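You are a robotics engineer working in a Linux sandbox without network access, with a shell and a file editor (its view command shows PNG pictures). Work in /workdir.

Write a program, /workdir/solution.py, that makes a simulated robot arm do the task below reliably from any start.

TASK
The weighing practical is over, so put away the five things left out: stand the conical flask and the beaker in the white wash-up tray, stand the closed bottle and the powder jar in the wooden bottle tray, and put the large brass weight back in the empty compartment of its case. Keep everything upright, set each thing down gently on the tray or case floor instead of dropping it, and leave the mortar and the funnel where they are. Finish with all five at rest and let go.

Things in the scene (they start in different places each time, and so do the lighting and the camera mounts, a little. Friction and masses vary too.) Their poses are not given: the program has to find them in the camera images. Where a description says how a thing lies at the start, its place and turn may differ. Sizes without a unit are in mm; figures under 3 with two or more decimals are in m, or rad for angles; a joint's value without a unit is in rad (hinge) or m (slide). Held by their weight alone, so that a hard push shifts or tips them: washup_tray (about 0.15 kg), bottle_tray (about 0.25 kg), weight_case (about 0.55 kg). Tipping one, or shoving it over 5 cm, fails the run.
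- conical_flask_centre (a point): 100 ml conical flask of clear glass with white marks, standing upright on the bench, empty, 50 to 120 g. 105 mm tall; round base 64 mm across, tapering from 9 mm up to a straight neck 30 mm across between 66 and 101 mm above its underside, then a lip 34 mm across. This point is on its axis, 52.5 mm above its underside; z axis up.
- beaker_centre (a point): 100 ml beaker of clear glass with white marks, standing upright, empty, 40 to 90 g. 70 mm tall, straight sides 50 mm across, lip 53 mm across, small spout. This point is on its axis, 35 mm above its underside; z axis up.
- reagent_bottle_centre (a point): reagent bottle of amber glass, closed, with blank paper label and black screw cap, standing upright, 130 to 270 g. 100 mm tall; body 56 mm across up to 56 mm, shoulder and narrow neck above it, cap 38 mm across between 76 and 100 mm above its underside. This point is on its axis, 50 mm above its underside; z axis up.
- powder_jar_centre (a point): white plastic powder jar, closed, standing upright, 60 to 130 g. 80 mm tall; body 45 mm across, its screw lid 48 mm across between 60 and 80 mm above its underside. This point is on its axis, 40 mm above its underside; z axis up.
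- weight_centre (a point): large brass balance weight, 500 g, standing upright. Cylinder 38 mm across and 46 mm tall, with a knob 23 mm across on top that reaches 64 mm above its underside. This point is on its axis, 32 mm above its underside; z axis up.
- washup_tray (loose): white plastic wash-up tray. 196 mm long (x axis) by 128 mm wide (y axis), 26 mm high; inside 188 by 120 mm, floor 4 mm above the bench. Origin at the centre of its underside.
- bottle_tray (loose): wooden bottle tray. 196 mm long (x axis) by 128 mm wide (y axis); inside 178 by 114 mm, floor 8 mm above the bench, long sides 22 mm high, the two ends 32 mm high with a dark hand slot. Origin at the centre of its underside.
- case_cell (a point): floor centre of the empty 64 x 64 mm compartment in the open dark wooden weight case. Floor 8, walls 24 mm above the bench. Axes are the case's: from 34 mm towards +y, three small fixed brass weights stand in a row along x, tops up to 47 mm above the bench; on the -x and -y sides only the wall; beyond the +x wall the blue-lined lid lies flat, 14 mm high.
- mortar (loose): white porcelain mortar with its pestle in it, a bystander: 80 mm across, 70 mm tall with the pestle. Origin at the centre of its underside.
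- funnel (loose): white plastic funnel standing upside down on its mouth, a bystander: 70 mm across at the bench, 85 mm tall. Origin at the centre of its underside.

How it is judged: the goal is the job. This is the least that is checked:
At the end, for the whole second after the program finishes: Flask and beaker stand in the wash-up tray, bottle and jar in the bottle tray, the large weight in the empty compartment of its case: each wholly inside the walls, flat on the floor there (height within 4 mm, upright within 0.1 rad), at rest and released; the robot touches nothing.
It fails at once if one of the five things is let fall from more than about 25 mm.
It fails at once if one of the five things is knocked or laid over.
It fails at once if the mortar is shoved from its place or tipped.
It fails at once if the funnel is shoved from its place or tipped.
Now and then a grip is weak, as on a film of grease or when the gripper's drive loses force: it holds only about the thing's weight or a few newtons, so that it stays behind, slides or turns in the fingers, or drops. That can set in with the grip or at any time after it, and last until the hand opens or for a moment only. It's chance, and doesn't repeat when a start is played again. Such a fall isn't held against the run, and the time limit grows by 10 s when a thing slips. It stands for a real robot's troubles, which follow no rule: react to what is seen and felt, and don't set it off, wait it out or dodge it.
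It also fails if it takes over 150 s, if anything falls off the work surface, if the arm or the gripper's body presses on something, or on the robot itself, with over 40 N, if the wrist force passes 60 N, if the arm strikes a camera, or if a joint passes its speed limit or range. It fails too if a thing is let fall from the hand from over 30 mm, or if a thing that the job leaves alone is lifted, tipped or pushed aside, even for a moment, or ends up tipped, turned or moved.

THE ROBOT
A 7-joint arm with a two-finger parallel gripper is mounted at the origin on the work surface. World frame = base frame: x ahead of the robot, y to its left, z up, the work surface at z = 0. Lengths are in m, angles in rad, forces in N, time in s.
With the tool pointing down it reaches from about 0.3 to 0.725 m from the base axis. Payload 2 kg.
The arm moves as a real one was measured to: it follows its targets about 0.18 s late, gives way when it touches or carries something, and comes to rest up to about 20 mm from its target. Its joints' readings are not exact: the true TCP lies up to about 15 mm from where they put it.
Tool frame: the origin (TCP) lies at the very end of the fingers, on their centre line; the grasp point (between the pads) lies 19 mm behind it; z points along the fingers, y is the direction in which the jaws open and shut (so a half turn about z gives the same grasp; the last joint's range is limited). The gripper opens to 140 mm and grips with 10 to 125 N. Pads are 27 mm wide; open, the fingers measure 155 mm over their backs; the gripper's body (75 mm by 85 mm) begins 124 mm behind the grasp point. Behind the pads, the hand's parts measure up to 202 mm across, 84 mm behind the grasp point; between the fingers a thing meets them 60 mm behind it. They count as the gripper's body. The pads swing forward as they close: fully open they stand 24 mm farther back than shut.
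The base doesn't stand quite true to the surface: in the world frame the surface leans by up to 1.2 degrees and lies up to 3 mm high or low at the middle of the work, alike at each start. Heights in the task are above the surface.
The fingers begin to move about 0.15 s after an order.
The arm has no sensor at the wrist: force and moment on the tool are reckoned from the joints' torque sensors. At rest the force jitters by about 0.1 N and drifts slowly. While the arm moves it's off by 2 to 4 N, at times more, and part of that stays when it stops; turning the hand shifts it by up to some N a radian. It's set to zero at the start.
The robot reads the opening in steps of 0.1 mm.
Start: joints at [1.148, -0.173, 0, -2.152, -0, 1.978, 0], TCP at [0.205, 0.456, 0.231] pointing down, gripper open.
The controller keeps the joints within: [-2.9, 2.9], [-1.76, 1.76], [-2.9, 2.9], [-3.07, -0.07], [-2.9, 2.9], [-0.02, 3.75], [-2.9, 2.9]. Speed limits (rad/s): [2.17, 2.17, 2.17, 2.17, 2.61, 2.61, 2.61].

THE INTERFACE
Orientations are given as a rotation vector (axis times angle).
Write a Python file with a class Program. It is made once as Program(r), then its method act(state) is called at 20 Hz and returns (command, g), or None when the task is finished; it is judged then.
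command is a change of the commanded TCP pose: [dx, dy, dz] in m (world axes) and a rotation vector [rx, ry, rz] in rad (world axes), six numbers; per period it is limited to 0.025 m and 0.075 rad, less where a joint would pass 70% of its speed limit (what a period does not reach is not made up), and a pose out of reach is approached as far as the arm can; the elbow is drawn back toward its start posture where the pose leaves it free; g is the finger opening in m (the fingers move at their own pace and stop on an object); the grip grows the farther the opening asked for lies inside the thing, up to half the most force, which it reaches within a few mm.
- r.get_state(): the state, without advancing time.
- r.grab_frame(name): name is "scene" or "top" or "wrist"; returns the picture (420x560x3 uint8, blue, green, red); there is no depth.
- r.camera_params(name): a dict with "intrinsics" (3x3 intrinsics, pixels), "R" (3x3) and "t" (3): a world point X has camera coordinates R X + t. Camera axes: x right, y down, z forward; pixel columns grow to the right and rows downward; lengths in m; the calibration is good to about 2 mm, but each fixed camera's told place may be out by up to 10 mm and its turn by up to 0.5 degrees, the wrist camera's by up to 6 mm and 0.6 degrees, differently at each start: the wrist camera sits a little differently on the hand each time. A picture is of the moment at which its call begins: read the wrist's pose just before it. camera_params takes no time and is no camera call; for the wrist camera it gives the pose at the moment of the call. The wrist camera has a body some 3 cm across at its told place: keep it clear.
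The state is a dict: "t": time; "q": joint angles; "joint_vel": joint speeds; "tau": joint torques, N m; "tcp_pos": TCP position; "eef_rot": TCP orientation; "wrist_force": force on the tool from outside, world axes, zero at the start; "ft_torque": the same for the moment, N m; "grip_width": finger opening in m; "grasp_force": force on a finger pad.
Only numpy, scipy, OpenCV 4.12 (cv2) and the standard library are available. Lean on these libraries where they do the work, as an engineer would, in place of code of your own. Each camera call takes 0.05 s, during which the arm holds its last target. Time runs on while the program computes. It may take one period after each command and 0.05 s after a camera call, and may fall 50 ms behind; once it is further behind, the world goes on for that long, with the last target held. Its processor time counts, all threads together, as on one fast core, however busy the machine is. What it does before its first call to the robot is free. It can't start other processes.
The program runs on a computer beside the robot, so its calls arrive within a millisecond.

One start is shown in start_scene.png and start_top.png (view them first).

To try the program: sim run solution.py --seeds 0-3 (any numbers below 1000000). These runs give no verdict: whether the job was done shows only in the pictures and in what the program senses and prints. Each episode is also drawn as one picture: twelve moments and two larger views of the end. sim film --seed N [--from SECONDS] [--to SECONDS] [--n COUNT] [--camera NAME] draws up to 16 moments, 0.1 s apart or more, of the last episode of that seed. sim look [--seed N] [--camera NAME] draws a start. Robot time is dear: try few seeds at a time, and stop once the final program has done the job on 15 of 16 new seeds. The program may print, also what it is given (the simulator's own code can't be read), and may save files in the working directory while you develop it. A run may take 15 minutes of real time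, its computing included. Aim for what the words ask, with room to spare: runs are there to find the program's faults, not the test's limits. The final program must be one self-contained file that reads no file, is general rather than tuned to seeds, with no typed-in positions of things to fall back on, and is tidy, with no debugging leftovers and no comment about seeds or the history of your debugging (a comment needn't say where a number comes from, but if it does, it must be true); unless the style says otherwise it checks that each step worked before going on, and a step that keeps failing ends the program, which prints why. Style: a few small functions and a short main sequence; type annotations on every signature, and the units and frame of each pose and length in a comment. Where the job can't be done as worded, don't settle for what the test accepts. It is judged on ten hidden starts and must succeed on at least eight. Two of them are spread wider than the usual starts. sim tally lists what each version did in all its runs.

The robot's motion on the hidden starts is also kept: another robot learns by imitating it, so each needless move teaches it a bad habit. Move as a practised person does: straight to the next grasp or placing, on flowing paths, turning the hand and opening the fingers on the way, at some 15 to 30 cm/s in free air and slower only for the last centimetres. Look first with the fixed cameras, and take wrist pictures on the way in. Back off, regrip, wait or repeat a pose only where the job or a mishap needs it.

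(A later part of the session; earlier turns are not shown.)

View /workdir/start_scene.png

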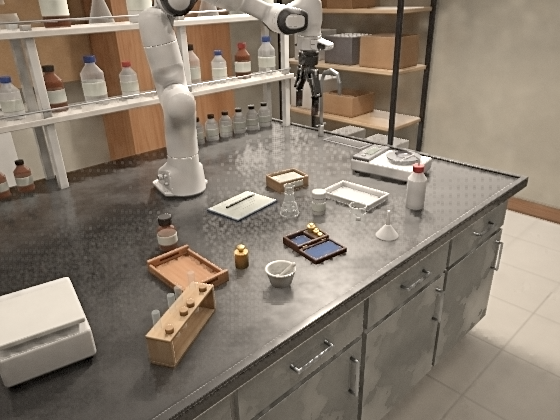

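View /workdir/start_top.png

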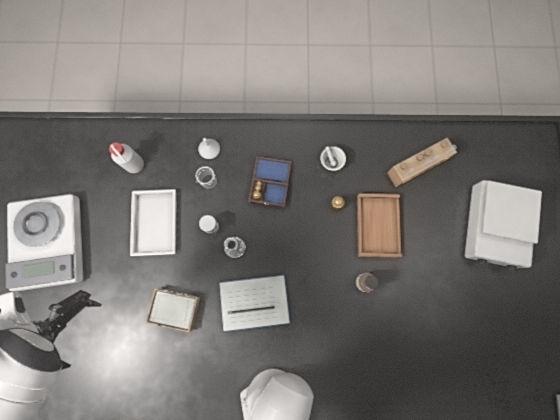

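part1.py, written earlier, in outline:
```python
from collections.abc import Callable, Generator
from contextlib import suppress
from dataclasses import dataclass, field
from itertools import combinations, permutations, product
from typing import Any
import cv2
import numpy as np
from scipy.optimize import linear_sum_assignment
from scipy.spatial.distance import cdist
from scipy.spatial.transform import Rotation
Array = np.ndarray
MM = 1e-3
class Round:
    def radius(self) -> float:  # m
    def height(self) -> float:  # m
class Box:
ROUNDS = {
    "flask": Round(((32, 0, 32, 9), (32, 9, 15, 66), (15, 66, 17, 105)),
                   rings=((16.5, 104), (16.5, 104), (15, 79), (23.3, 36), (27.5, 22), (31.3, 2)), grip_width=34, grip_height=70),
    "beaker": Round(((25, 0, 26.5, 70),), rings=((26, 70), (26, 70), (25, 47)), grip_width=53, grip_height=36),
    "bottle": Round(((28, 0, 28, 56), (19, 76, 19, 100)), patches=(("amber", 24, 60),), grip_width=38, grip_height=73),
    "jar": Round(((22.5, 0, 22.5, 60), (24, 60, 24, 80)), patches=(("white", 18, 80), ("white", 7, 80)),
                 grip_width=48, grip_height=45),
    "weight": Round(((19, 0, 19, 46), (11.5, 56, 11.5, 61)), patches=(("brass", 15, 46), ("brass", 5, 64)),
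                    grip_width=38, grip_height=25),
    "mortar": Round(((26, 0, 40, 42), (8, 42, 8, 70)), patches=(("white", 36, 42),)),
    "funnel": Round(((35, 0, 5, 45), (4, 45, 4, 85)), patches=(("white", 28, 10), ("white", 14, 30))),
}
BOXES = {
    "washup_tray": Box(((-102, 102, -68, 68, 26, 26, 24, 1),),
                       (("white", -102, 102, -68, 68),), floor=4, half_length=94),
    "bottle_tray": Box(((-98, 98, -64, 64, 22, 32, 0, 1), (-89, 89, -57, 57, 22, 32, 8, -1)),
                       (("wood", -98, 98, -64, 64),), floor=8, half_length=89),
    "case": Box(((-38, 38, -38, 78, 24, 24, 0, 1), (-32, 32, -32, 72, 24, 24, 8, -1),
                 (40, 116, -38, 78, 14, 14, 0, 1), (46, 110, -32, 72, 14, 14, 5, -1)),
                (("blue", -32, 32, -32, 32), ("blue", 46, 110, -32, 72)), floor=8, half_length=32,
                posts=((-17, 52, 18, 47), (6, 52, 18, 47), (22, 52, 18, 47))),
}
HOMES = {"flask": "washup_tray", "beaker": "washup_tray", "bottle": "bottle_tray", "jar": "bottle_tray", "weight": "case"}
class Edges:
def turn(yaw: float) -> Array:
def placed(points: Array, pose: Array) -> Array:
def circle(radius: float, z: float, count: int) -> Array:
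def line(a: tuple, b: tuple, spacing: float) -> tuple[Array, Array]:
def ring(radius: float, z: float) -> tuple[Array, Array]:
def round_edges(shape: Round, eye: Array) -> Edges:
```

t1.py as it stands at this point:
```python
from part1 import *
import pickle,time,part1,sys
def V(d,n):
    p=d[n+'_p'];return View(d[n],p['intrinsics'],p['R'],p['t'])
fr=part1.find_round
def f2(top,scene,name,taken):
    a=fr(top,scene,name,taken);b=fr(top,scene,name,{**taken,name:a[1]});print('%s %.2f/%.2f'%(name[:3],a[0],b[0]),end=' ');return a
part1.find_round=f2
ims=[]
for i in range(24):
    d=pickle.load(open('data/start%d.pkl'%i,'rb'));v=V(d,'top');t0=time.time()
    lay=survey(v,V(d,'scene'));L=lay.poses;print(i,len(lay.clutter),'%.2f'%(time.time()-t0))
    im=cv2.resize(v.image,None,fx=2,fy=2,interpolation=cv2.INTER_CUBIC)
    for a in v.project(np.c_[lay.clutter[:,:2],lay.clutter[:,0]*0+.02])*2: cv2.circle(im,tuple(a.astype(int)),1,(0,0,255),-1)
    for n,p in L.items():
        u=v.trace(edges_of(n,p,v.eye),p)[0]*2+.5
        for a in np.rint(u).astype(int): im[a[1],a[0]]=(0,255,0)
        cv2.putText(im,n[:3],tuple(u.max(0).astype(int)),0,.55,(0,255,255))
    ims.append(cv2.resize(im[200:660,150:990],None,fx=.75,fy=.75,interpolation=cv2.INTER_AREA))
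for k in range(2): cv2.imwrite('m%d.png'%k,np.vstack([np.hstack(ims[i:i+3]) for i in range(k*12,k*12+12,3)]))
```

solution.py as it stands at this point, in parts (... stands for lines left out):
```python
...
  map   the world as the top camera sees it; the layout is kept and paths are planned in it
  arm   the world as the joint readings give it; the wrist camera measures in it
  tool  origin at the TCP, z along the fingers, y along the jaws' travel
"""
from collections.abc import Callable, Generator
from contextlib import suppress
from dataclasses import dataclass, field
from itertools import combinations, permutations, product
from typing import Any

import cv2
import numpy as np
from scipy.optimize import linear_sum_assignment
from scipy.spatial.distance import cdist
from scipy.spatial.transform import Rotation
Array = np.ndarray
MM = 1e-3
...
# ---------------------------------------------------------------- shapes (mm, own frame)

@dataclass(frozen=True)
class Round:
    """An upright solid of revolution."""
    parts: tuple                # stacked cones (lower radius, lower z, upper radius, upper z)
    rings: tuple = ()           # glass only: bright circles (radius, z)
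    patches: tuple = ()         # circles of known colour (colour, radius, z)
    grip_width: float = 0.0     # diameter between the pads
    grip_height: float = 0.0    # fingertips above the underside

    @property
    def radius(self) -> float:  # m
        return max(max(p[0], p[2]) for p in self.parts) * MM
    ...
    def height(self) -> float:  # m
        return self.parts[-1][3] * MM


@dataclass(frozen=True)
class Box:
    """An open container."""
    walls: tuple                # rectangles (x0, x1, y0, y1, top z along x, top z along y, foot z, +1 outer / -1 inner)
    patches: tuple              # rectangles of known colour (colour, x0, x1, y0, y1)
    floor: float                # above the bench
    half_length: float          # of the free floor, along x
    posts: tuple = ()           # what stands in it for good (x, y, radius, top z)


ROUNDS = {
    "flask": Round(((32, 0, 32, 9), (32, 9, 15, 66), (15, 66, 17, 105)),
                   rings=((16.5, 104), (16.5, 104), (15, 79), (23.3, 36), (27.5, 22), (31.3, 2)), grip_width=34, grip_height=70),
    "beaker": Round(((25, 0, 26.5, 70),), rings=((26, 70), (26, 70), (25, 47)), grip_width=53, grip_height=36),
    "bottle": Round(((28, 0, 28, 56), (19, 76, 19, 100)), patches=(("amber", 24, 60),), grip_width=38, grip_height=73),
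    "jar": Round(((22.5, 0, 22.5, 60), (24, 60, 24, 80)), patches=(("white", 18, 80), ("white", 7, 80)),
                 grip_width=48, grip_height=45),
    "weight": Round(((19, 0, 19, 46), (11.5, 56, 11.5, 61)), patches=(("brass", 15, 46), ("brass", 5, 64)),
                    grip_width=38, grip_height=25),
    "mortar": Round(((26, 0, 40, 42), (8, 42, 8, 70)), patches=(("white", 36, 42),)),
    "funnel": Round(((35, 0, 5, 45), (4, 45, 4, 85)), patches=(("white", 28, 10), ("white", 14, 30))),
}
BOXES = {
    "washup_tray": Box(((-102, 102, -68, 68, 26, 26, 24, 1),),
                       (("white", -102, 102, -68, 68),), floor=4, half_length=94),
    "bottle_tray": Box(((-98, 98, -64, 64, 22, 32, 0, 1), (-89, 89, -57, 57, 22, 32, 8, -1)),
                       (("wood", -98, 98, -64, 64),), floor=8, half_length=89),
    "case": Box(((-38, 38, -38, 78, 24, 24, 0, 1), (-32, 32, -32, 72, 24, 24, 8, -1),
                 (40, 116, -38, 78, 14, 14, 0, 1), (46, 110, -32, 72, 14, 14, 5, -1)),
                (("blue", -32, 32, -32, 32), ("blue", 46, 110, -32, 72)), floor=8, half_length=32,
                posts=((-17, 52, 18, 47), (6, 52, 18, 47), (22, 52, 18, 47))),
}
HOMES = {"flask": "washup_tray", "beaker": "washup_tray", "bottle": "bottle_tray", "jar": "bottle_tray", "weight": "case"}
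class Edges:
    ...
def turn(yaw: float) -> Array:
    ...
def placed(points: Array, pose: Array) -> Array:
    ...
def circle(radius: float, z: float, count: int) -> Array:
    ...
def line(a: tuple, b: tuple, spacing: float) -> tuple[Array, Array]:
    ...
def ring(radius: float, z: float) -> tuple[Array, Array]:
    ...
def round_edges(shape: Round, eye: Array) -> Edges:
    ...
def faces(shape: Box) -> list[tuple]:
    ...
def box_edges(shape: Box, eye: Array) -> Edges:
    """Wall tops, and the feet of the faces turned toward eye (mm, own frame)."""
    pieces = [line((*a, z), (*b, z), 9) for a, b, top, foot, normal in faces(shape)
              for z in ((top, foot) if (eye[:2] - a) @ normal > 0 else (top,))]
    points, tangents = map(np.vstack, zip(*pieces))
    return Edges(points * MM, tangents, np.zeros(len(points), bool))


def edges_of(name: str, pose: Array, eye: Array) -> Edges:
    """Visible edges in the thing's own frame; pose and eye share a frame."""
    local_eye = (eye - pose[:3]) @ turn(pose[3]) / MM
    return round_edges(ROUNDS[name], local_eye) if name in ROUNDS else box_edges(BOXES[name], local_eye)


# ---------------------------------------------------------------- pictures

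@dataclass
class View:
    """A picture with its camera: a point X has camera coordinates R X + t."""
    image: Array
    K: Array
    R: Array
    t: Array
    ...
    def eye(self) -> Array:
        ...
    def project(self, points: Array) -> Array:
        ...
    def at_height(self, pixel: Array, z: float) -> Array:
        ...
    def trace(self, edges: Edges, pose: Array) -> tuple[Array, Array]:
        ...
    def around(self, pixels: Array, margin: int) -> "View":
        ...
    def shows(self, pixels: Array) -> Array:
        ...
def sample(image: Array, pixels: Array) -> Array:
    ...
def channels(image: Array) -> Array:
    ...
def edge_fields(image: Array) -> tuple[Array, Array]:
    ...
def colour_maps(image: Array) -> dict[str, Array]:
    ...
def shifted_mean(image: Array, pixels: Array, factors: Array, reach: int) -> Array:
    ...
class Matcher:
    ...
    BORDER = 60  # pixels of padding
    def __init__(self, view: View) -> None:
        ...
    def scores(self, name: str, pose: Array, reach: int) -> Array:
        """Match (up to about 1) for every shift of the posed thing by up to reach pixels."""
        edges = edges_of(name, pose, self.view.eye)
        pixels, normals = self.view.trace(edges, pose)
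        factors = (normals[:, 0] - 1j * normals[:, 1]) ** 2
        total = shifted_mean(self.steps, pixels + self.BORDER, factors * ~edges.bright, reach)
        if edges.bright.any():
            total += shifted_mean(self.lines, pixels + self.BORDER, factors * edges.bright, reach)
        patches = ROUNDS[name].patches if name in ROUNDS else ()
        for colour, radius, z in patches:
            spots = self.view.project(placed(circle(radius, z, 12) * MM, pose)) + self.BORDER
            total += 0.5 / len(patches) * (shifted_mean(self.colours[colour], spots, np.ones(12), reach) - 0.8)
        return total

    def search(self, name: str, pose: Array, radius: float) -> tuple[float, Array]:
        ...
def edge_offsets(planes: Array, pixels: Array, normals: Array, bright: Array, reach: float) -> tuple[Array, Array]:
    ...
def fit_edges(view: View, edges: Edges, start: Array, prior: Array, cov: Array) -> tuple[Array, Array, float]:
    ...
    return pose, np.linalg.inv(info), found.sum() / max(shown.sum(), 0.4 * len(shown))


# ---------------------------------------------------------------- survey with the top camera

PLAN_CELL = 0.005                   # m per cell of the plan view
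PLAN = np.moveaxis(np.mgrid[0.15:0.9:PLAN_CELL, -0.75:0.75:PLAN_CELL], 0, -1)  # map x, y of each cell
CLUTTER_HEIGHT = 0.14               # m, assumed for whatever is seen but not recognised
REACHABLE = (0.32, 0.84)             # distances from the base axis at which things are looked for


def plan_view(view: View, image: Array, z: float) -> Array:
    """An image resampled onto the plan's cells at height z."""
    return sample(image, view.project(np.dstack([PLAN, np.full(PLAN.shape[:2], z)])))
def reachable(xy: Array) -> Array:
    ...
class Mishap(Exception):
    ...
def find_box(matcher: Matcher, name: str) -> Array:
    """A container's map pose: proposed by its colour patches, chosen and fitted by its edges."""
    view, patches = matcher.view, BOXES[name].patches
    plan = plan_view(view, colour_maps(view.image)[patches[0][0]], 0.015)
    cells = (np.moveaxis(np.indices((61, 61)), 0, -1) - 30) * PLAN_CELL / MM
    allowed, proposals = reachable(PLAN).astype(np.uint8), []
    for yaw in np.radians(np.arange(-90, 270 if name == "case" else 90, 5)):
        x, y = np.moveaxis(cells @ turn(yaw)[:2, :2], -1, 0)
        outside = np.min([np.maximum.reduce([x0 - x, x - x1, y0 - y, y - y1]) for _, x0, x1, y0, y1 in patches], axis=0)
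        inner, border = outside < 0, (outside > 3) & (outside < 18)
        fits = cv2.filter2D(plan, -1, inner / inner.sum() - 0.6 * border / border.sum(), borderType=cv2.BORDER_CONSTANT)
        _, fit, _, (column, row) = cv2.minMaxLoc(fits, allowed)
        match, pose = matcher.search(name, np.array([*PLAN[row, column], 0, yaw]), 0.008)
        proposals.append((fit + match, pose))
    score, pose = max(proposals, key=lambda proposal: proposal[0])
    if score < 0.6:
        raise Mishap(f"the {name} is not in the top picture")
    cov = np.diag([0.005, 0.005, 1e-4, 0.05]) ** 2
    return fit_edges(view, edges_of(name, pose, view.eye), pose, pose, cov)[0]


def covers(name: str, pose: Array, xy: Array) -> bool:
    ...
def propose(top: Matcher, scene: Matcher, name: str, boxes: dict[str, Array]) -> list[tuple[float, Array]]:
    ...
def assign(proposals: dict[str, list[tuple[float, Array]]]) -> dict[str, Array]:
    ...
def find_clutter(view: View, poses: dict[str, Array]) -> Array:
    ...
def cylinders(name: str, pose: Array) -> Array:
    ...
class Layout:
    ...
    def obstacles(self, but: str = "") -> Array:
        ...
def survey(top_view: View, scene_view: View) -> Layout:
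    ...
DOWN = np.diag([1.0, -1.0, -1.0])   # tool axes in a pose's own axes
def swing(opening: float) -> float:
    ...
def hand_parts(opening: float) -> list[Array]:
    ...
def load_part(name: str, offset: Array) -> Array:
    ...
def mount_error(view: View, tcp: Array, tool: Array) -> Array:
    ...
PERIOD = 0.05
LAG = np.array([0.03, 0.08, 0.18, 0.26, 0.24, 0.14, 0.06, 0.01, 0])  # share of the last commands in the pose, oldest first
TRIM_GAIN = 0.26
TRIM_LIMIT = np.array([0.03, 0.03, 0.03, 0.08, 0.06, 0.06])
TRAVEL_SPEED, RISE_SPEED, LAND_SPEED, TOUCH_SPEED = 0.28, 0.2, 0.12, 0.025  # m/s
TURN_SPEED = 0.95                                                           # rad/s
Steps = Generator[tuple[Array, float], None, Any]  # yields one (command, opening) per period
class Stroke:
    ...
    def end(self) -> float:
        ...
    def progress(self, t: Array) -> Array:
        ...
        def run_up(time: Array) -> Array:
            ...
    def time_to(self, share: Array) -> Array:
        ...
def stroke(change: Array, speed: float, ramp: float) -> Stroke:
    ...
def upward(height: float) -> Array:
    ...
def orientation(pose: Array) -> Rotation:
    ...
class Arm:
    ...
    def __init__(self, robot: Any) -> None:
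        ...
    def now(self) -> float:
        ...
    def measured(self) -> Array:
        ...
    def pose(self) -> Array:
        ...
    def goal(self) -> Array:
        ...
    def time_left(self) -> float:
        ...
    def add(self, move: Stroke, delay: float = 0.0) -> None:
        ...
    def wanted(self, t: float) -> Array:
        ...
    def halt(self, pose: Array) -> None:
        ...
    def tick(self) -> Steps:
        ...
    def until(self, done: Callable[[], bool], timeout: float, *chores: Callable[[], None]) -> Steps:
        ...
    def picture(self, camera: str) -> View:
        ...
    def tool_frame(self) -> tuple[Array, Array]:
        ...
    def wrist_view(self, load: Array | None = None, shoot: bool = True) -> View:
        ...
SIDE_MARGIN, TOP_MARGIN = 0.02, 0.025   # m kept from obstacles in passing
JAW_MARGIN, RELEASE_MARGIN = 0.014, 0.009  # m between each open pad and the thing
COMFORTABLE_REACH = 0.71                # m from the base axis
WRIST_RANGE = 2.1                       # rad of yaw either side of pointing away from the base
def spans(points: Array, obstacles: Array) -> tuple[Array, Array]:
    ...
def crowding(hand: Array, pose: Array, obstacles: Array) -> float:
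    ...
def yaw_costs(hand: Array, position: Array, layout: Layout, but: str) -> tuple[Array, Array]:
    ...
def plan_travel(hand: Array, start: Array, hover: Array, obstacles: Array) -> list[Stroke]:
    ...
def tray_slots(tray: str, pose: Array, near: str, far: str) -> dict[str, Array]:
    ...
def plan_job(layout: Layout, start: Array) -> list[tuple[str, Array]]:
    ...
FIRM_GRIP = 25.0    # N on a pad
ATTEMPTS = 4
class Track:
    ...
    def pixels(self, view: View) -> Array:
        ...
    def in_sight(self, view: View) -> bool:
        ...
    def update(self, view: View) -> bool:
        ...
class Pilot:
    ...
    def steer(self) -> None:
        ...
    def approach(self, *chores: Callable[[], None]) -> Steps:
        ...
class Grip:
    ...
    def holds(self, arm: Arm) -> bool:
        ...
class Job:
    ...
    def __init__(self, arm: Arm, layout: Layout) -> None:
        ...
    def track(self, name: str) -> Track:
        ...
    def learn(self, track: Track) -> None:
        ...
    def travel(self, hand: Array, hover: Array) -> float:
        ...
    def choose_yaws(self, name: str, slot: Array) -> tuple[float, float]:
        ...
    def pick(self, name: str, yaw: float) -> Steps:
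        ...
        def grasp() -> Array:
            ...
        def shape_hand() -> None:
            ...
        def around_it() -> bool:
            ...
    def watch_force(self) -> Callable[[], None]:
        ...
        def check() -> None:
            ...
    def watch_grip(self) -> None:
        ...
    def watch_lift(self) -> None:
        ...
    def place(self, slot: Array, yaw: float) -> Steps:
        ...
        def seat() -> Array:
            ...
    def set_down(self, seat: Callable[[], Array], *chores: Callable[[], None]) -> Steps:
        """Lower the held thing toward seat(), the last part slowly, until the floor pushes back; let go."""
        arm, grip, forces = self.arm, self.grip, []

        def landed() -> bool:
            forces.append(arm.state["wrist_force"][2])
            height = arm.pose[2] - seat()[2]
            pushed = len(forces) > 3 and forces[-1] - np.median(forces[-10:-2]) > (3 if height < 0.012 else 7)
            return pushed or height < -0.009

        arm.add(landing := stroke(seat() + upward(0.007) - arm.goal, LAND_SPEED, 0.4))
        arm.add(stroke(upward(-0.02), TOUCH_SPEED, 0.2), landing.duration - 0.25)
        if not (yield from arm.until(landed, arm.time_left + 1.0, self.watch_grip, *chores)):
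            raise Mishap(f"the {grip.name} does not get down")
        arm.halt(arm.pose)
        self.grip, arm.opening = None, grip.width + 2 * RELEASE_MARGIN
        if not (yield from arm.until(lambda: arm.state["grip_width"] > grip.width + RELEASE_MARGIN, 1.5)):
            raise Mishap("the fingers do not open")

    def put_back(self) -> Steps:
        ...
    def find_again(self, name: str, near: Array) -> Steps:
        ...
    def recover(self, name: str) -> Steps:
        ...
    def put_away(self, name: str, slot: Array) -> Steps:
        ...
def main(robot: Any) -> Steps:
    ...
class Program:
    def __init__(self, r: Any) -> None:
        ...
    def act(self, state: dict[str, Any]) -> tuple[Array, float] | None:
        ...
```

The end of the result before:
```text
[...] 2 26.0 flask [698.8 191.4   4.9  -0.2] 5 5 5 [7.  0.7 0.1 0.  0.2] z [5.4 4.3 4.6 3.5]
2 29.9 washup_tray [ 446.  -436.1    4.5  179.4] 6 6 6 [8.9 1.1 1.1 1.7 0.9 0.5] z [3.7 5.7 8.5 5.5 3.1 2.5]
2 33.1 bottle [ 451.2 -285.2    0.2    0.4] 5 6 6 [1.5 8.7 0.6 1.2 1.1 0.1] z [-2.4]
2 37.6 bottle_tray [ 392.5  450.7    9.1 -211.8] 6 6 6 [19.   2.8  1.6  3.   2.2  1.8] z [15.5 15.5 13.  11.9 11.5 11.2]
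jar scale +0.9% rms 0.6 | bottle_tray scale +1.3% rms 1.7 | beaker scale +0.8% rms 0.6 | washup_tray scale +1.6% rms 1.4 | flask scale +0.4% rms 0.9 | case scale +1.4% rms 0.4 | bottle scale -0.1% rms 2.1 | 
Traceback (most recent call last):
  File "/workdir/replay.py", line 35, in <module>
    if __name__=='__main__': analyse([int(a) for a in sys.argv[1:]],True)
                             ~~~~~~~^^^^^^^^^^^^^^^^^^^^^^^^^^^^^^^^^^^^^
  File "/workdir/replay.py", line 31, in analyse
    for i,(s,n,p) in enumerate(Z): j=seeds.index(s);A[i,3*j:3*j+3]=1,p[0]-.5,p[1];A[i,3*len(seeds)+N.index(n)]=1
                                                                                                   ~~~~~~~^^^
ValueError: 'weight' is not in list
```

```bash
cd /workdir; python3 - <<'E'
s=open('part1.py').read()
a=s.index("        patches = ROUNDS[name].patches if");b=s.index("        return total")
s=s[:a]+'''        colour, spots = colour_spots(name)
        if colour:
            pixels = self.view.project(placed(spots, pose)) + self.BORDER
            total += 0.5 * shifted_mean(self.colours[colour], pixels, np.ones(len(spots)), reach) - 0.35 * (name in ROUNDS)
'''+s[b:]
s=s.replace("    patches: tuple = ()         # circles of known colour (colour, radius, z)","    colour: str = \"\"\n    patches: tuple = ()         # circles that show this colour (radius, z)")
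s=s.replace("    patches: tuple              # rectangles of known colour (colour, x0, x1, y0, y1)","    colour: str\n    patches: tuple              # rectangles that show this colour (x0, x1, y0, y1, z)")
s=s.replace('patches=(("amber", 24, 60),)','colour="amber", patches=((24, 60),)').replace('patches=(("white", 18, 80), ("white", 7, 80))','colour="white", patches=((18, 80), (7, 80))').replace('patches=(("brass", 15, 46), ("brass", 5, 64))','colour="brass", patches=((15, 46), (5, 64))').replace('patches=(("white", 36, 42),)','colour="white", patches=((36, 42),)').replace('patches=(("white", 28, 10), ("white", 14, 30))','colour="white", patches=((28, 10), (14, 30))')
s=s.replace('(("white", -102, 102, -68, 68),)','"white", ((-102, 102, -68, 68, 26),)').replace('(("wood", -98, 98, -64, 64),)','"wood", ((-98, 98, -64, 64, 22),)').replace('(("blue", -32, 32, -32, 32), ("blue", 46, 110, -32, 72))','"blue", ((-32, 32, -32, 32, 8), (46, 110, -32, 72, 5))')
s=s.replace("colour_maps(view.image)[patches[0][0]]","colour_maps(view.image)[BOXES[name].colour]").replace("for _, x0, x1, y0, y1 in patches","for x0, x1, y0, y1, _ in patches")
s=s.replace('''

# ---------------------------------------------------------------- pictures''','''

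@cache
def colour_spots(name: str) -> tuple[str, Array]:
    """A thing's colour, and points that show it (m, own frame)."""
    if name in ROUNDS:
        return ROUNDS[name].colour, np.reshape([circle(*circ, 12) for circ in ROUNDS[name].patches], (-1, 3)) * MM
    insets = [[(x0 + 3, y0 + 3, z), (x1 - 3, y0 + 3, z), (x1 - 3, y1 - 3, z), (x0 + 3, y1 - 3, z)]
              for x0, x1, y0, y1, z in BOXES[name].patches]
    return BOXES[name].colour, np.vstack([line(ends[i - 1], ends[i], 12)[0] for ends in insets for i in range(4)]) * MM


# ---------------------------------------------------------------- pictures''')
s=s.replace("from itertools","from functools import cache\nfrom itertools")
s=s.replace("((26, 70), (26, 70), (25, 47))","((26.4, 70), (26.4, 70), (25.2, 47))")
s=s.replace("((19, 0, 19, 46), (11.5","((19, 0, 18.6, 46), (11.5")
s=s.replace("CLUTTER_HEIGHT = 0.14 ","CLUTTER_HEIGHT = 0.11 ")
open('part1.py','w').write(s)
s=open('part2.py').read()
s=s.replace("height < -0.009","height < -0.012").replace("seat() + upward(0.007) - arm.goal","seat() + upward(0.01) - arm.goal").replace("upward(-0.02), TOUCH_SPEED, 0.2), landing.duration - 0.25)","upward(-0.026), TOUCH_SPEED, 0.2), landing.duration - 0.3)")
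open('part2.py','w').write(s)
E
sed -i 's/N=list(reg)/N=sorted({z[1] for z in Z})/' replay.py; cat part1.py part2.py > solution.py; python3 replay.py 0 1 2 | grep -v -E '^[0-9 .]+(jar|flask)'
python3 - <<'E'
import pickle,cv2,numpy as np
ims=[]
for s,n,idx in ((2,'bottle',(1,3,5)),(0,'bottle',(1,3,5)),(1,'weight',(1,3,6)),(0,'weight',(1,3,6))):
    L=pickle.load(open('/workdir/data/r%d.pkl'%s,'rb'));F=[f for f in L['fr'] if f[1]==n]
    from solution import *
    for i in idx:
        f=F[i];v=View(*f[2:7]);p=F[-1][8];u=v.trace(edges_of(n,p,v.eye),p)[0];ce=(u.min(0)+u.max(0))/2;k=5.5
        o=cv2.warpAffine(f[2],np.array([[k,0,225-k*ce[0]],[0,k,225-k*ce[1]]]),(450,450),flags=cv2.INTER_CUBIC)
        for x in np.rint((u-ce)*k+225).astype(int): cv2.circle(o,tuple(x),1,(0,255,0),-1)
        ims.append(o)
cv2.imwrite('/workdir/m.png',np.vstack([np.hstack(ims[i:i+4]) for i in range(0,12,4)]))
E
```

View /workdir/m.png

```text
0 5.2 bottle_tray [519.4 373.8   9.7  46.8] 4 4 4 [4.  0.5 0.  0.2] z [9.7 9.9 9.8 9.6]
0 9.1 beaker [699.1 109.3   6.4  -0. ] 5 5 5 [3.8 0.3 0.1 0.1 0.3] z [6.  6.3 5.8 6.1 6.8]
0 12.7 washup_tray [ 428.1 -439.1    3.2  -86.1] 6 6 6 [3.3 4.1 1.  1.4 0.6 0.5] z [5.7 5.8 3.7 2.  1.2]
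0 18.4 washup_tray [ 429.3 -438.9    1.5  -89.2] 6 6 6 [2.5 3.1 2.9 0.7 0.2 0.3] z [12.2  5.8  3.8  1.5  0.9  0.5]
0 22.2 weight [ 603.2 -230.9    0.4   -0.1] 7 7 7 [3.5 1.4 1.1 1.  1.  0.9 0.8] z [2.7]
0 25.2 case [ 670.5 -137.7    4.8   81.3] 4 4 4 [3.3 0.6 0.6 0.5] z [2.8 5.  5.1 5.1]
0 28.2 bottle [550.8 -18.7   2.2  -0.3] 6 6 6 [5.5 1.7 1.6 1.3 0.5 0.6] z [ 6.5  1.1 -2.7 -3.1 -0.3]
0 31.1 bottle_tray [520.5 374.4   8.4  45.7] 5 6 6 [14.2  8.1  1.4  1.6  1.5  1. ] z [13.3  6.9 14.4  7.3  8.3  8.5]
1 2.7 beaker [434.9 -57.2   4.2   0.1] 7 7 7 [23.   1.8  1.   0.7  0.5  0.3  0.5] z [3.5 5.2 4.2 4.2 4.2]
1 6.5 washup_tray [694.   19.9   5.3  84. ] 4 4 4 [7.1 0.3 0.2 0.2] z [5.5 4.9 5.5 5. ]
1 11.6 washup_tray [694.9  20.4   4.9  80.1] 6 6 6 [4.2 0.8 1.1 1.  0.5 0.2] z [4.8 5.6 5.  5. ]
1 14.7 weight [526.6  57.3   2.8  -0.1] 6 7 6 [0.  6.2 0.8 0.9 1.  0.3 0.6] z []
1 18.8 case [ 500.7 -327.6    3.4  121. ] 4 4 4 [14.   1.5  1.8  0.7] z [3.8 3.4 3.4 3.6]
1 21.9 bottle [ 666.2 -205.1    1.9    0.5] 5 5 5 [3.3 0.2 1.3 1.1 0.9] z []
1 25.7 bottle_tray [495.  441.6   9.1 203. ] 5 6 6 [16.3  7.8  2.1  2.2  1.8  0.6] z [19.7  9.8  8.8  9.   9. ]
1 32.0 bottle_tray [493.9 440.6   9.7 212.2] 5 5 5 [8.2 1.3 1.5 1.1 0.8] z [ 9.3 10.2 10.2 10.8 10.2]
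2 2.4 beaker [555.6 243.6   8.5  -0.1] 5 5 5 [13.2  0.6  2.6  0.9  0.4] z [ 8.5  8.9 10.7  8.5  7.5]
2 6.6 washup_tray [ 446.9 -433.4    1.8  181.7] 7 7 7 [9.8 3.  0.7 1.2 0.6 0.4 0.3] z [6.6 4.7 5.1 3.7 1.7 1.9 1.3]
2 11.4 weight [543.  -83.1   5.4   0. ] 5 5 5 [4.2 0.7 0.3 0.4 0.6] z [3.9]
2 14.3 case [620.6  -2.5   8.6 151.2] 4 4 4 [3.2 0.4 0.3 0.2] z [8.9 8.8 9.3 8.6]
2 22.0 bottle_tray [ 388.6  447.5   -3.3 -187.4] 2 5 5 [17.7  2.7  0.6  5.9  1.4] z [-7.2 -7.9 -5.1 -4.5 -7.2]
2 29.9 washup_tray [ 446.  -436.1    4.6  179.1] 6 6 6 [8.9 1.1 1.1 1.8 0.9 0.4] z [1.7 5.9 8.5 5.6 3.  2.4]
2 33.1 bottle [ 451.2 -285.2    0.2    0.4] 5 6 6 [1.5 8.7 0.6 1.2 1.1 0.1] z [-2.4]
2 37.6 bottle_tray [ 392.3  450.7    9.2 -212.5] 4 6 6 [19.   1.2  5.3  1.4  1.4  1.5] z [15.8 15.5 13.4 11.9 11.6 11.2]
jar scale +0.9% rms 0.6 | bottle_tray scale +0.8% rms 1.7 | beaker scale -0.6% rms 0.7 | washup_tray scale +1.3% rms 1.5 | flask scale +0.4% rms 0.9 | case scale +1.3% rms 0.4 | bottle scale -0.1% rms 2.1 | 
z bias {'beaker': 2.3, 'bottle': -2.5, 'bottle_tray': 0.4, 'case': 2.7, 'flask': -1.7, 'jar': 0.4, 'washup_tray': -0.4, 'weight': -1.1} rms 1.8 mean z 4.8
```

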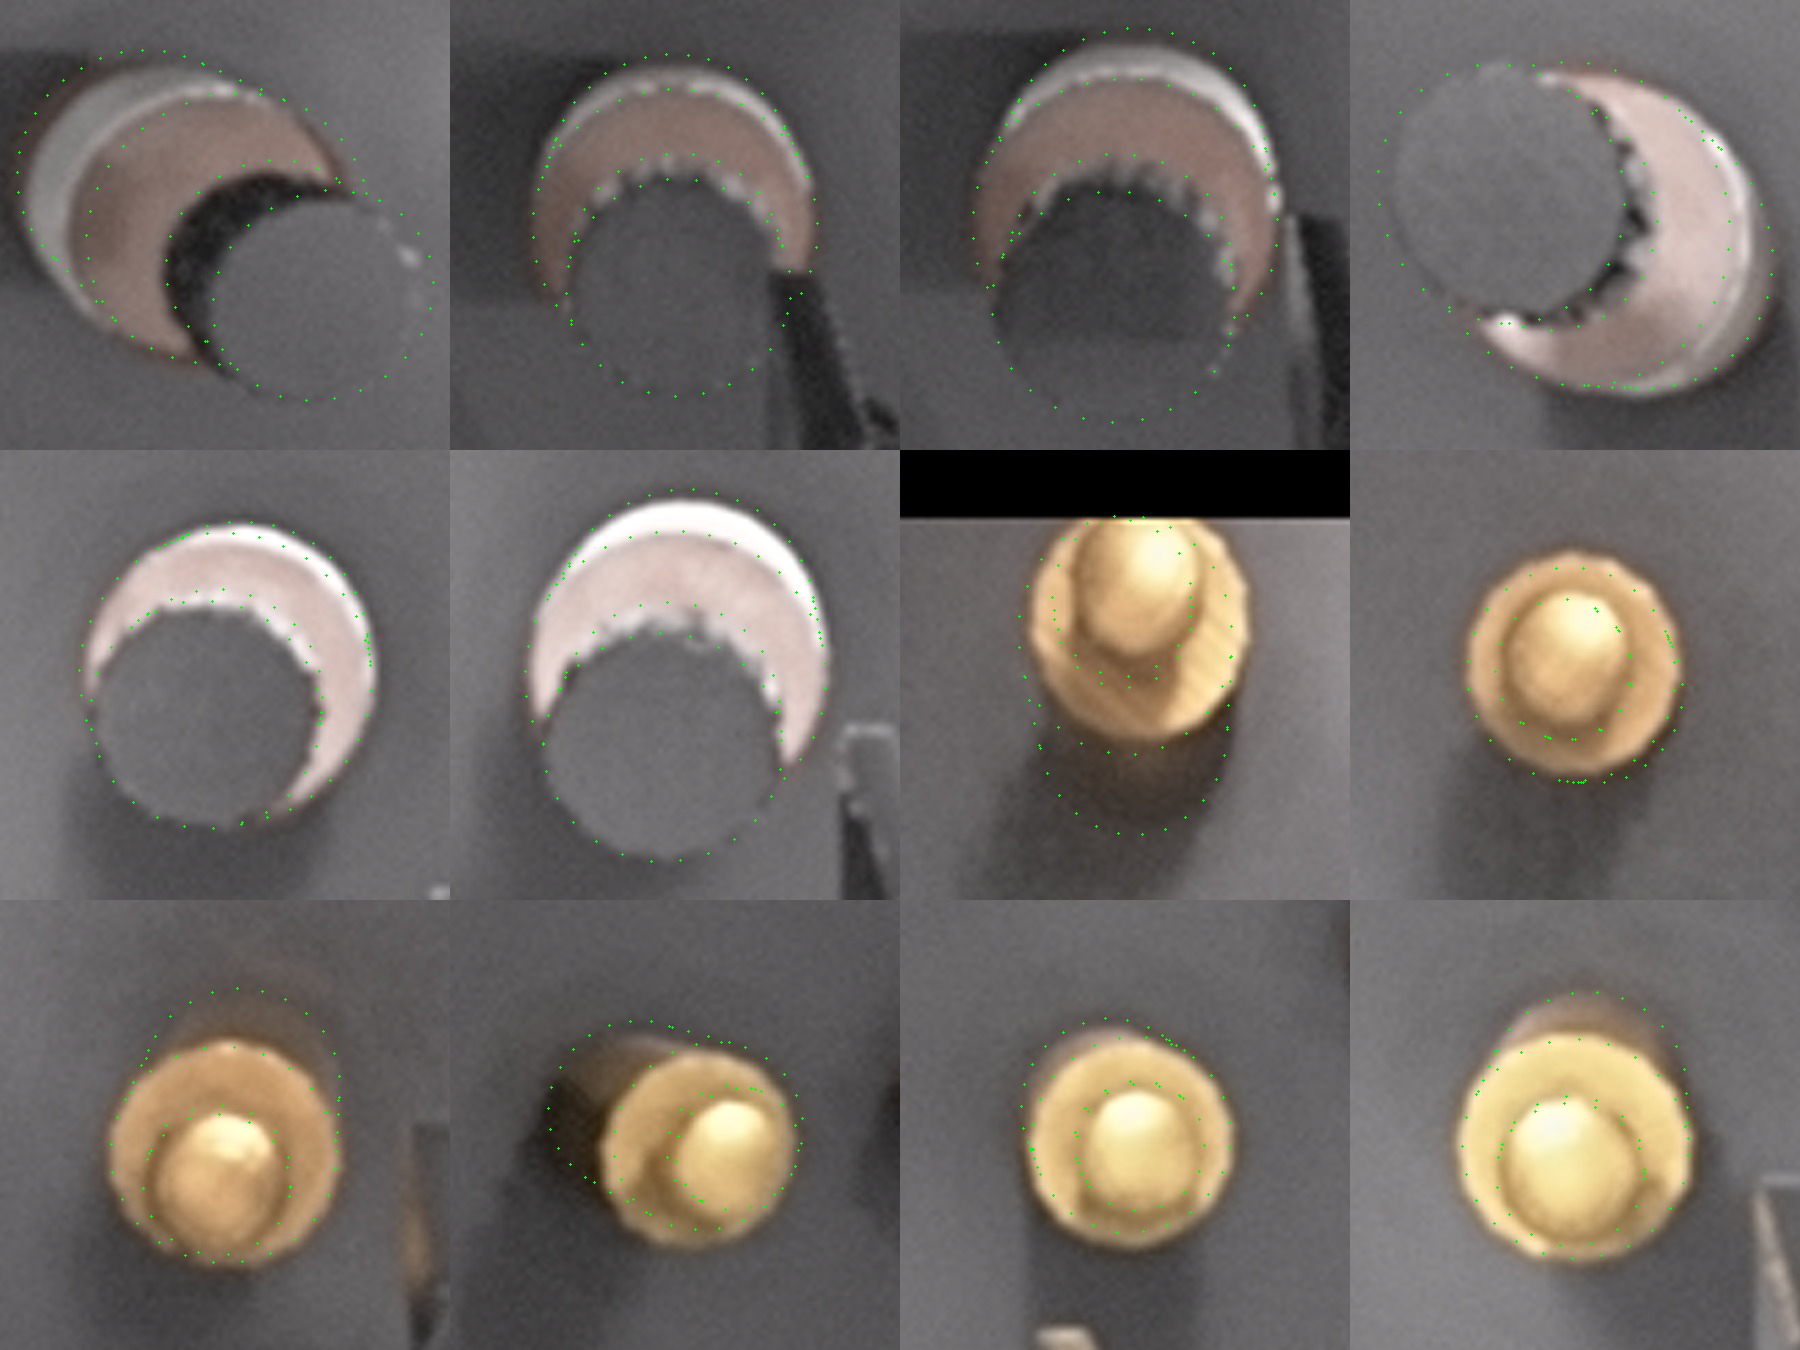

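```bash
cd /workdir; python3 - <<'E'
import pickle,cv2,numpy as np
from solution import *
ims=[];n='bottle_tray'
for s,idx,p in ((2,(1,2,3,8),[392,449,10,-215]),(0,(0,5,7,9),[520,374.3,9,46])):
    L=pickle.load(open('/workdir/data/r%d.pkl'%s,'rb'));F=[f for f in L['fr'] if f[1]==n];p=np.array(p)*1e-3
    for i in idx:
        f=F[i];v=View(*f[2:7]);q=fit_edges(v,edges_of(n,p,v.eye),p,p,np.diag([.005,.005,.003,.02])**2)[0];u=v.trace(edges_of(n,q,v.eye),q)[0];ce=(u.min(0)+u.max(0))/2;k=3.2
        o=cv2.warpAffine(f[2],np.array([[k,0,240-k*ce[0]],[0,k,320-k*ce[1]]]),(480,640),flags=cv2.INTER_CUBIC)
        for x in np.rint((u-ce)*k+[240,320]).astype(int): cv2.circle(o,tuple(x),1,(0,255,0),-1)
        ims.append(o)
cv2.imwrite('/workdir/m.png',np.vstack([np.hstack(ims[i:i+4]) for i in range(0,8,4)]))
E
```

View /workdir/m.png

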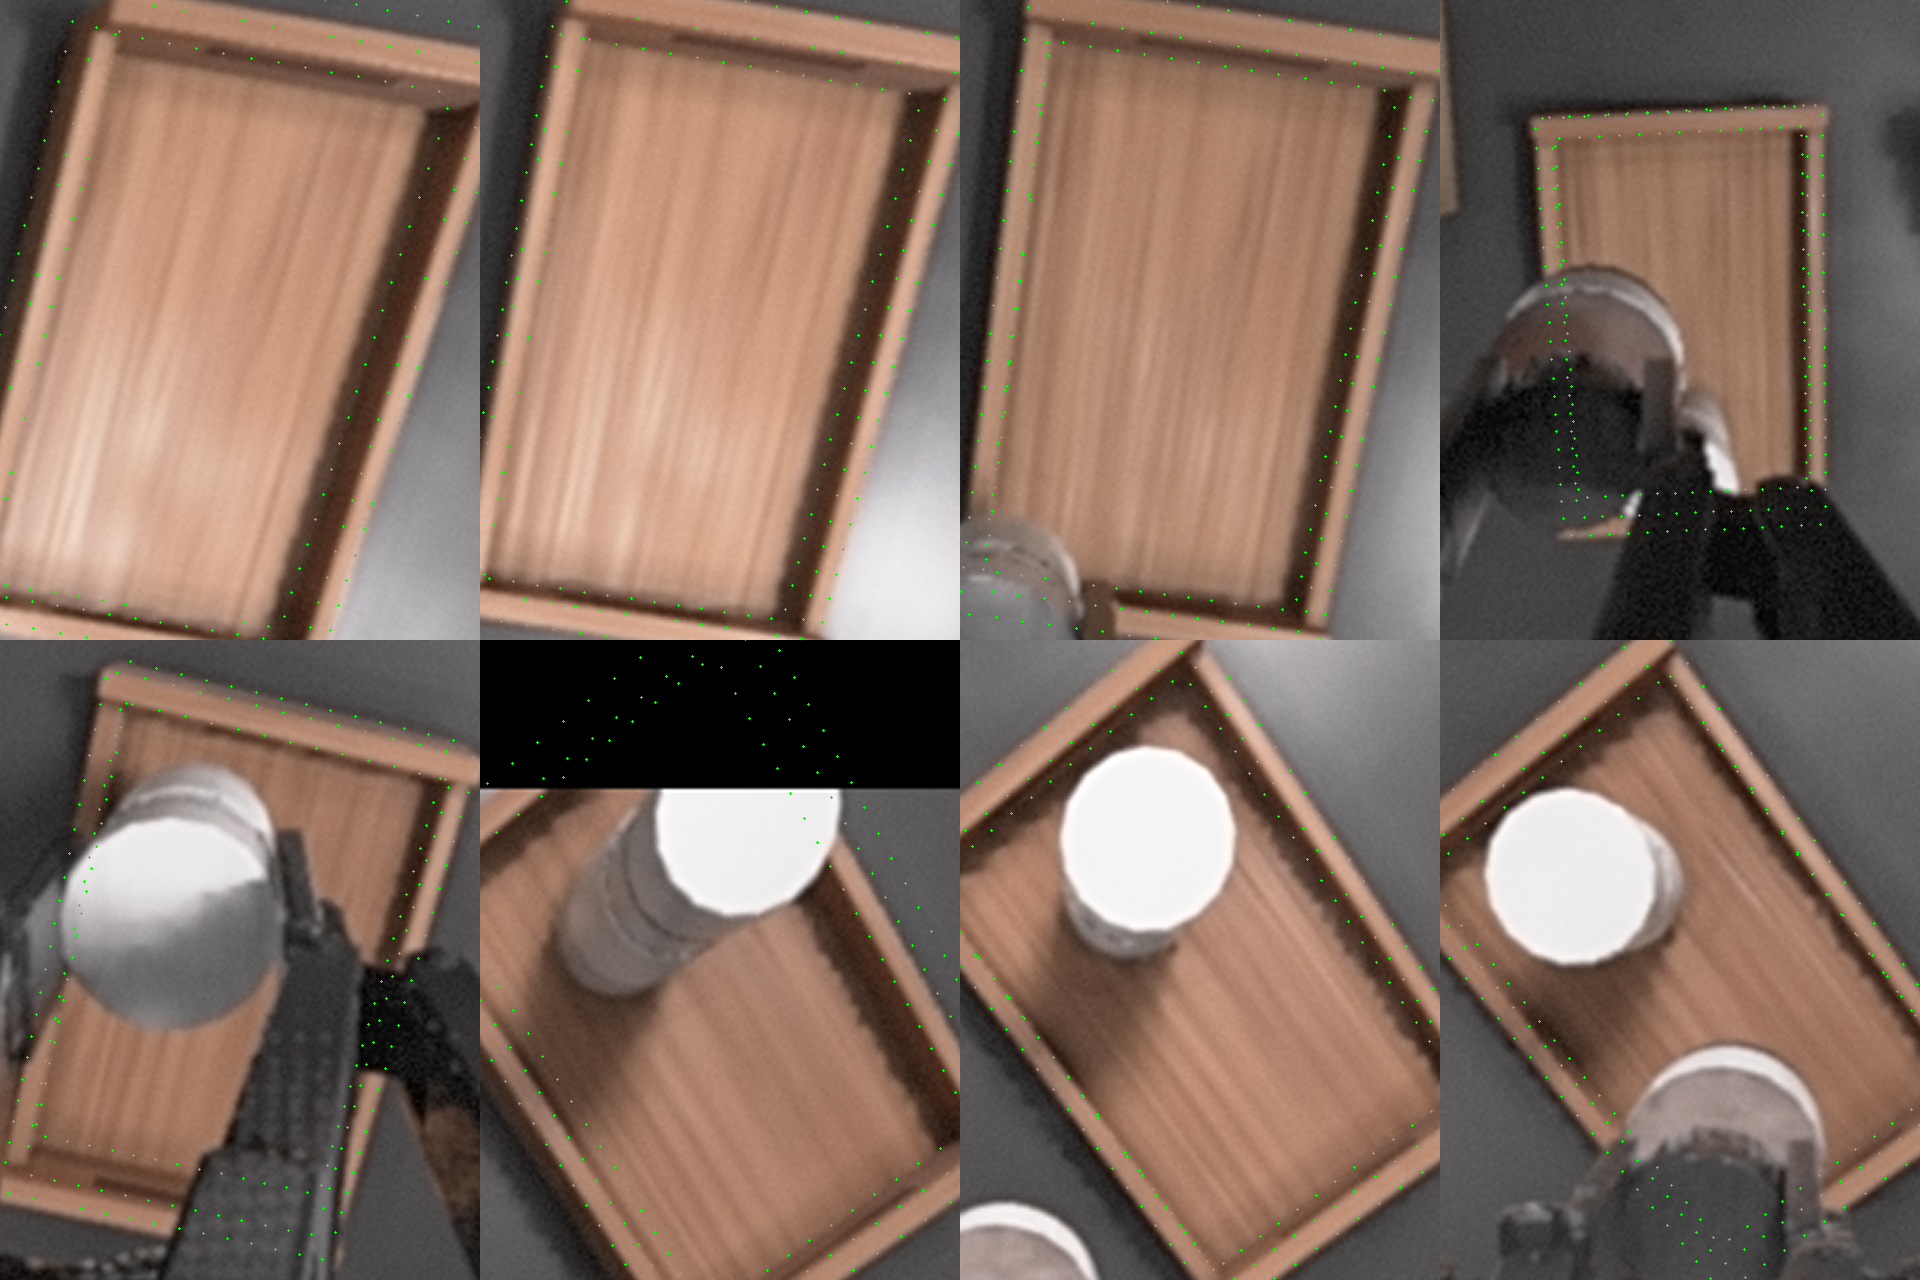

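```bash
cd /workdir; python3 - <<'E'
s=open('part1.py').read()
s=s.replace("26, 26, 24, 1),)","26, 26, None, 1),)").replace("((-98, 98, -64, 64, 22, 32, 0, 1), (-89, 89, -57, 57, 22, 32, 8, -1))","((-98, 98, -64, 64, 22, 32, None, 1),)")
s=s.replace("if (eye[:2] - a) @ normal > 0 else","if foot is not None and (eye[:2] - a) @ normal > 0 else")
s=s.replace("((28, 0, 28, 56), (19, 76, 19, 100))","((28, 6, 28, 50), (18.5, 76, 18.5, 100))")
open('part1.py','w').write(s)
E
cat part1.py part2.py > solution.py; python3 replay.py 0 1 2 | grep -E 'bottle|washup'; sed -i '/^fr=part1/,/^part1.find_round/d' t1.py; python3 - <<'E'
s=open('/workdir/t1.py').read()
s=s.replace("from part1 import *","from solution import *").replace("part1","solution").replace("ims=[]\n","""asg=solution.assign
def a2(P):
    r=asg(P)
    for n in P:
        ok=[m for m,p in P[n] if np.linalg.norm(p-r[n])<.03];fr=[m for m,p in P[n] if all(np.linalg.norm(p-q)>.042 for q in r.values())]
        print('%s %.2f/%.2f'%(n[:3],max(ok),max(fr,default=0)),end=' ')
    return r
solution.assign=a2
ims=[]
""")
open('/workdir/t1.py','w').write(s)
E
python3 t1.py
```

```text
0 5.2 bottle_tray [518.4 373.7   9.7  47.3] 4 4 4 [3.9 1.1 0.2 0.1] z [10.   9.7  9.7  9.6]
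0 12.7 washup_tray [ 428.  -439.1    3.6  -86.8] 6 6 6 [2.8 4.1 1.2 1.2 0.7 0.8] z [6.  6.1 3.9 2.  1. ]
0 18.4 washup_tray [ 429.4 -438.9    1.9  -89.8] 6 6 6 [2.6 1.9 2.  2.7 0.2 0.3] z [12.6  6.1  3.8  1.6  1.1  0.6]
0 28.2 bottle [551.  -18.9   4.7   0.3] 6 6 6 [5.7 0.4 1.7 1.5 0.6 0.2] z [8.2 3.3 0.7 2.6]
0 31.1 bottle_tray [520.6 374.2   8.6  45.9] 6 6 6 [9.3 1.2 1.4 1.5 1.6 1.2] z [13.4  6.2  6.1  7.7  8.7  8.7]
1 6.5 washup_tray [693.9  19.9   5.2  84.5] 4 4 4 [7.  0.3 0.2 0.2] z [5.4 4.8 5.6 5. ]
1 11.6 washup_tray [694.9  20.4   5.   80. ] 6 6 6 [4.  0.9 1.  1.  0.5 0.3] z [4.8 5.5 4.9 5.1]
1 21.9 bottle [ 666.3 -205.7    2.9    0.4] 5 5 5 [1.3 1.3 0.8 1.1 0.8] z []
1 25.7 bottle_tray [495.1 441.5   9.2 204.3] 6 6 6 [16.4  1.1  2.   2.4  1.7  0.7] z [8.2 8.7 9.2 9.2]
1 32.0 bottle_tray [492.8 440.2   9.8 212.4] 5 5 5 [8.3 1.4 1.7 1.8 0.9] z [ 8.4  9.7 10.5 10.7 10. ]
2 6.6 washup_tray [ 446.9 -433.4    1.8  181.4] 7 7 7 [10.1  3.9  1.   1.2  0.6  0.4  0.3] z [8.7 4.6 5.1 3.5 1.7 1.9 1.3]
2 22.0 bottle_tray [ 388.   450.8   -3.6 -172. ] 1 5 5 [21.1  0.9  2.   1.6  3.5] z [-5.1 -4.5 -5.2 -5.4 -2.3]
2 29.9 washup_tray [ 446.  -436.     4.8  179.3] 6 6 6 [8.9 1.2 1.2 1.6 1.  0.3] z [3.2 5.7 9.  5.6 3.2 2.6]
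2 33.1 bottle [ 451.3 -285.     4.1   -0.1] 6 6 6 [4.6 0.5 2.  0.9 0.4 0.3] z [6.1]
2 37.6 bottle_tray [ 391.2  445.    -9.1 -225. ] 4 6 6 [27.5  1.8 10.5  2.2  2.1  1.6] z [-14.8 -27.7  -8.7 -11.7  -9.9]
jar scale +0.9% rms 0.6 | bottle_tray scale -0.7% rms 2.2 | beaker scale -0.6% rms 0.7 | washup_tray scale +1.5% rms 1.6 | flask scale +0.4% rms 0.9 | case scale +1.3% rms 0.4 | bottle scale +0.7% rms 1.7 | 
z bias {'beaker': 3.3, 'bottle': 0.1, 'bottle_tray': -1.2, 'case': 2.9, 'flask': -2.2, 'jar': -0.9, 'washup_tray': -0.9, 'weight': -1.2} rms 1.3 mean z 4.5
fla 0.69/0.00 bea 0.75/0.38 bot 0.87/0.28 jar 1.28/0.62 wei 1.05/0.00 mor 1.11/0.61 fun 1.10/0.00 0 889 1.55
fla 0.47/0.00 bea 0.76/0.41 bot 0.71/0.22 jar 1.21/0.64 wei 0.97/0.24 mor 1.12/0.66 fun 1.03/0.00 1 802 1.57
fla 0.66/0.00 bea 0.92/0.40 bot 0.57/0.15 jar 1.32/0.61 wei 0.92/0.00 mor 1.18/0.59 fun 1.12/0.00 2 1059 1.52
fla 0.47/0.00 bea 0.87/0.41 bot 0.64/0.28 jar 1.27/0.58 wei 1.19/0.15 mor 1.24/0.54 fun 1.13/0.00 3 959 1.50
fla 0.63/0.00 bea 1.00/0.38 bot 0.80/0.22 jar 1.24/0.00 wei 1.08/0.30 mor 1.14/0.68 fun 1.02/0.00 4 958 1.41
fla 0.57/0.00 bea 0.77/0.33 bot 0.69/0.29 jar 1.31/0.63 wei 1.00/-0.01 mor 1.18/0.61 fun 1.15/0.48 5 793 1.34
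fla 0.63/0.00 bea 0.84/0.37 bot 0.56/0.26 jar 1.25/0.60 wei 0.86/0.07 mor 1.17/0.58 fun 1.09/0.00 6 747 1.48
fla 0.71/0.00 bea 0.90/0.00 bot 0.64/0.23 jar 1.24/0.62 wei 0.84/0.00 mor 1.23/0.56 fun 1.14/0.00 7 1140 1.45
fla 0.57/0.00 bea 0.93/0.38 bot 0.84/0.25 jar 1.17/0.65 wei 1.08/0.00 mor 1.19/0.63 fun 1.10/0.00 8 871 1.44
fla 0.63/0.00 bea 0.88/0.40 bot 0.63/0.29 jar 1.29/0.70 wei 1.01/0.00 mor 1.23/0.58 fun 1.14/0.65 9 774 1.38
fla 0.50/0.00 bea 0.84/0.35 bot 0.77/0.28 jar 1.31/0.66 wei 1.01/0.16 mor 1.19/0.64 fun 1.05/0.54 10 761 1.34
fla 0.64/0.00 bea 0.92/0.41 bot 0.60/0.28 jar 1.28/0.00 wei 1.04/0.06 mor 1.24/0.58 fun 1.23/0.00 11 863 1.36
fla 0.50/0.19 bea 0.93/0.00 bot 0.66/0.31 jar 1.16/0.75 wei 0.93/-0.09 mor 1.22/0.68 fun 1.12/0.00 12 876 1.36
fla 0.77/0.00 bea 0.88/0.40 bot 0.52/0.29 jar 1.31/0.60 wei 1.02/0.00 mor 1.18/0.59 fun 1.18/0.56 13 833 1.31
fla 0.59/0.00 bea 0.96/0.39 bot 0.64/0.33 jar 1.20/0.69 wei 0.95/0.25 mor 1.20/0.57 fun 1.18/0.57 14 1023 1.31
fla 0.46/0.00 bea 0.85/0.38 bot 0.43/0.00 jar 1.28/0.71 wei 0.90/0.00 mor 1.22/0.58 fun 1.12/0.61 15 938 1.32
fla 0.64/0.00 bea 0.94/0.00 bot 0.89/0.00 jar 1.26/0.00 wei 0.91/0.00 mor 1.17/0.61 fun 1.14/0.00 16 789 1.35
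fla 0.67/0.00 bea 0.95/0.44 bot 0.70/0.29 jar 1.24/0.77 wei 0.99/0.27 mor 1.24/0.62 fun 1.20/0.69 17 812 1.28
fla 0.57/0.00 bea 0.84/0.00 bot 0.72/0.41 jar 1.27/0.51 wei 1.13/0.25 mor 1.19/0.59 fun 1.03/0.00 18 775 1.24
fla 0.63/0.22 bea 0.93/0.33 bot 0.59/0.25 jar 1.33/0.75 wei 0.99/0.00 mor 1.17/0.66 fun 1.19/0.65 19 784 1.28
fla 0.57/0.22 bea 0.92/0.38 bot 0.56/0.16 jar 1.23/0.61 wei 1.01/0.00 mor 1.22/0.56 fun 1.01/0.00 20 885 1.27
fla 0.67/0.00 bea 1.08/0.00 bot 0.71/0.23 jar 1.31/0.62 wei 1.03/0.00 mor 1.27/0.55 fun 1.18/0.74 21 751 1.29
fla 0.47/0.00 bea 1.00/0.36 bot 0.66/0.00 jar 1.35/0.00 wei 0.96/0.13 mor 1.13/0.61 fun 1.19/0.00 22 1070 1.29
fla 0.62/0.00 bea 0.87/0.43 bot 0.48/0.40 jar 1.24/0.68 wei 0.94/0.43 mor 1.24/0.56 fun 1.21/0.59 23 1022 1.31
```

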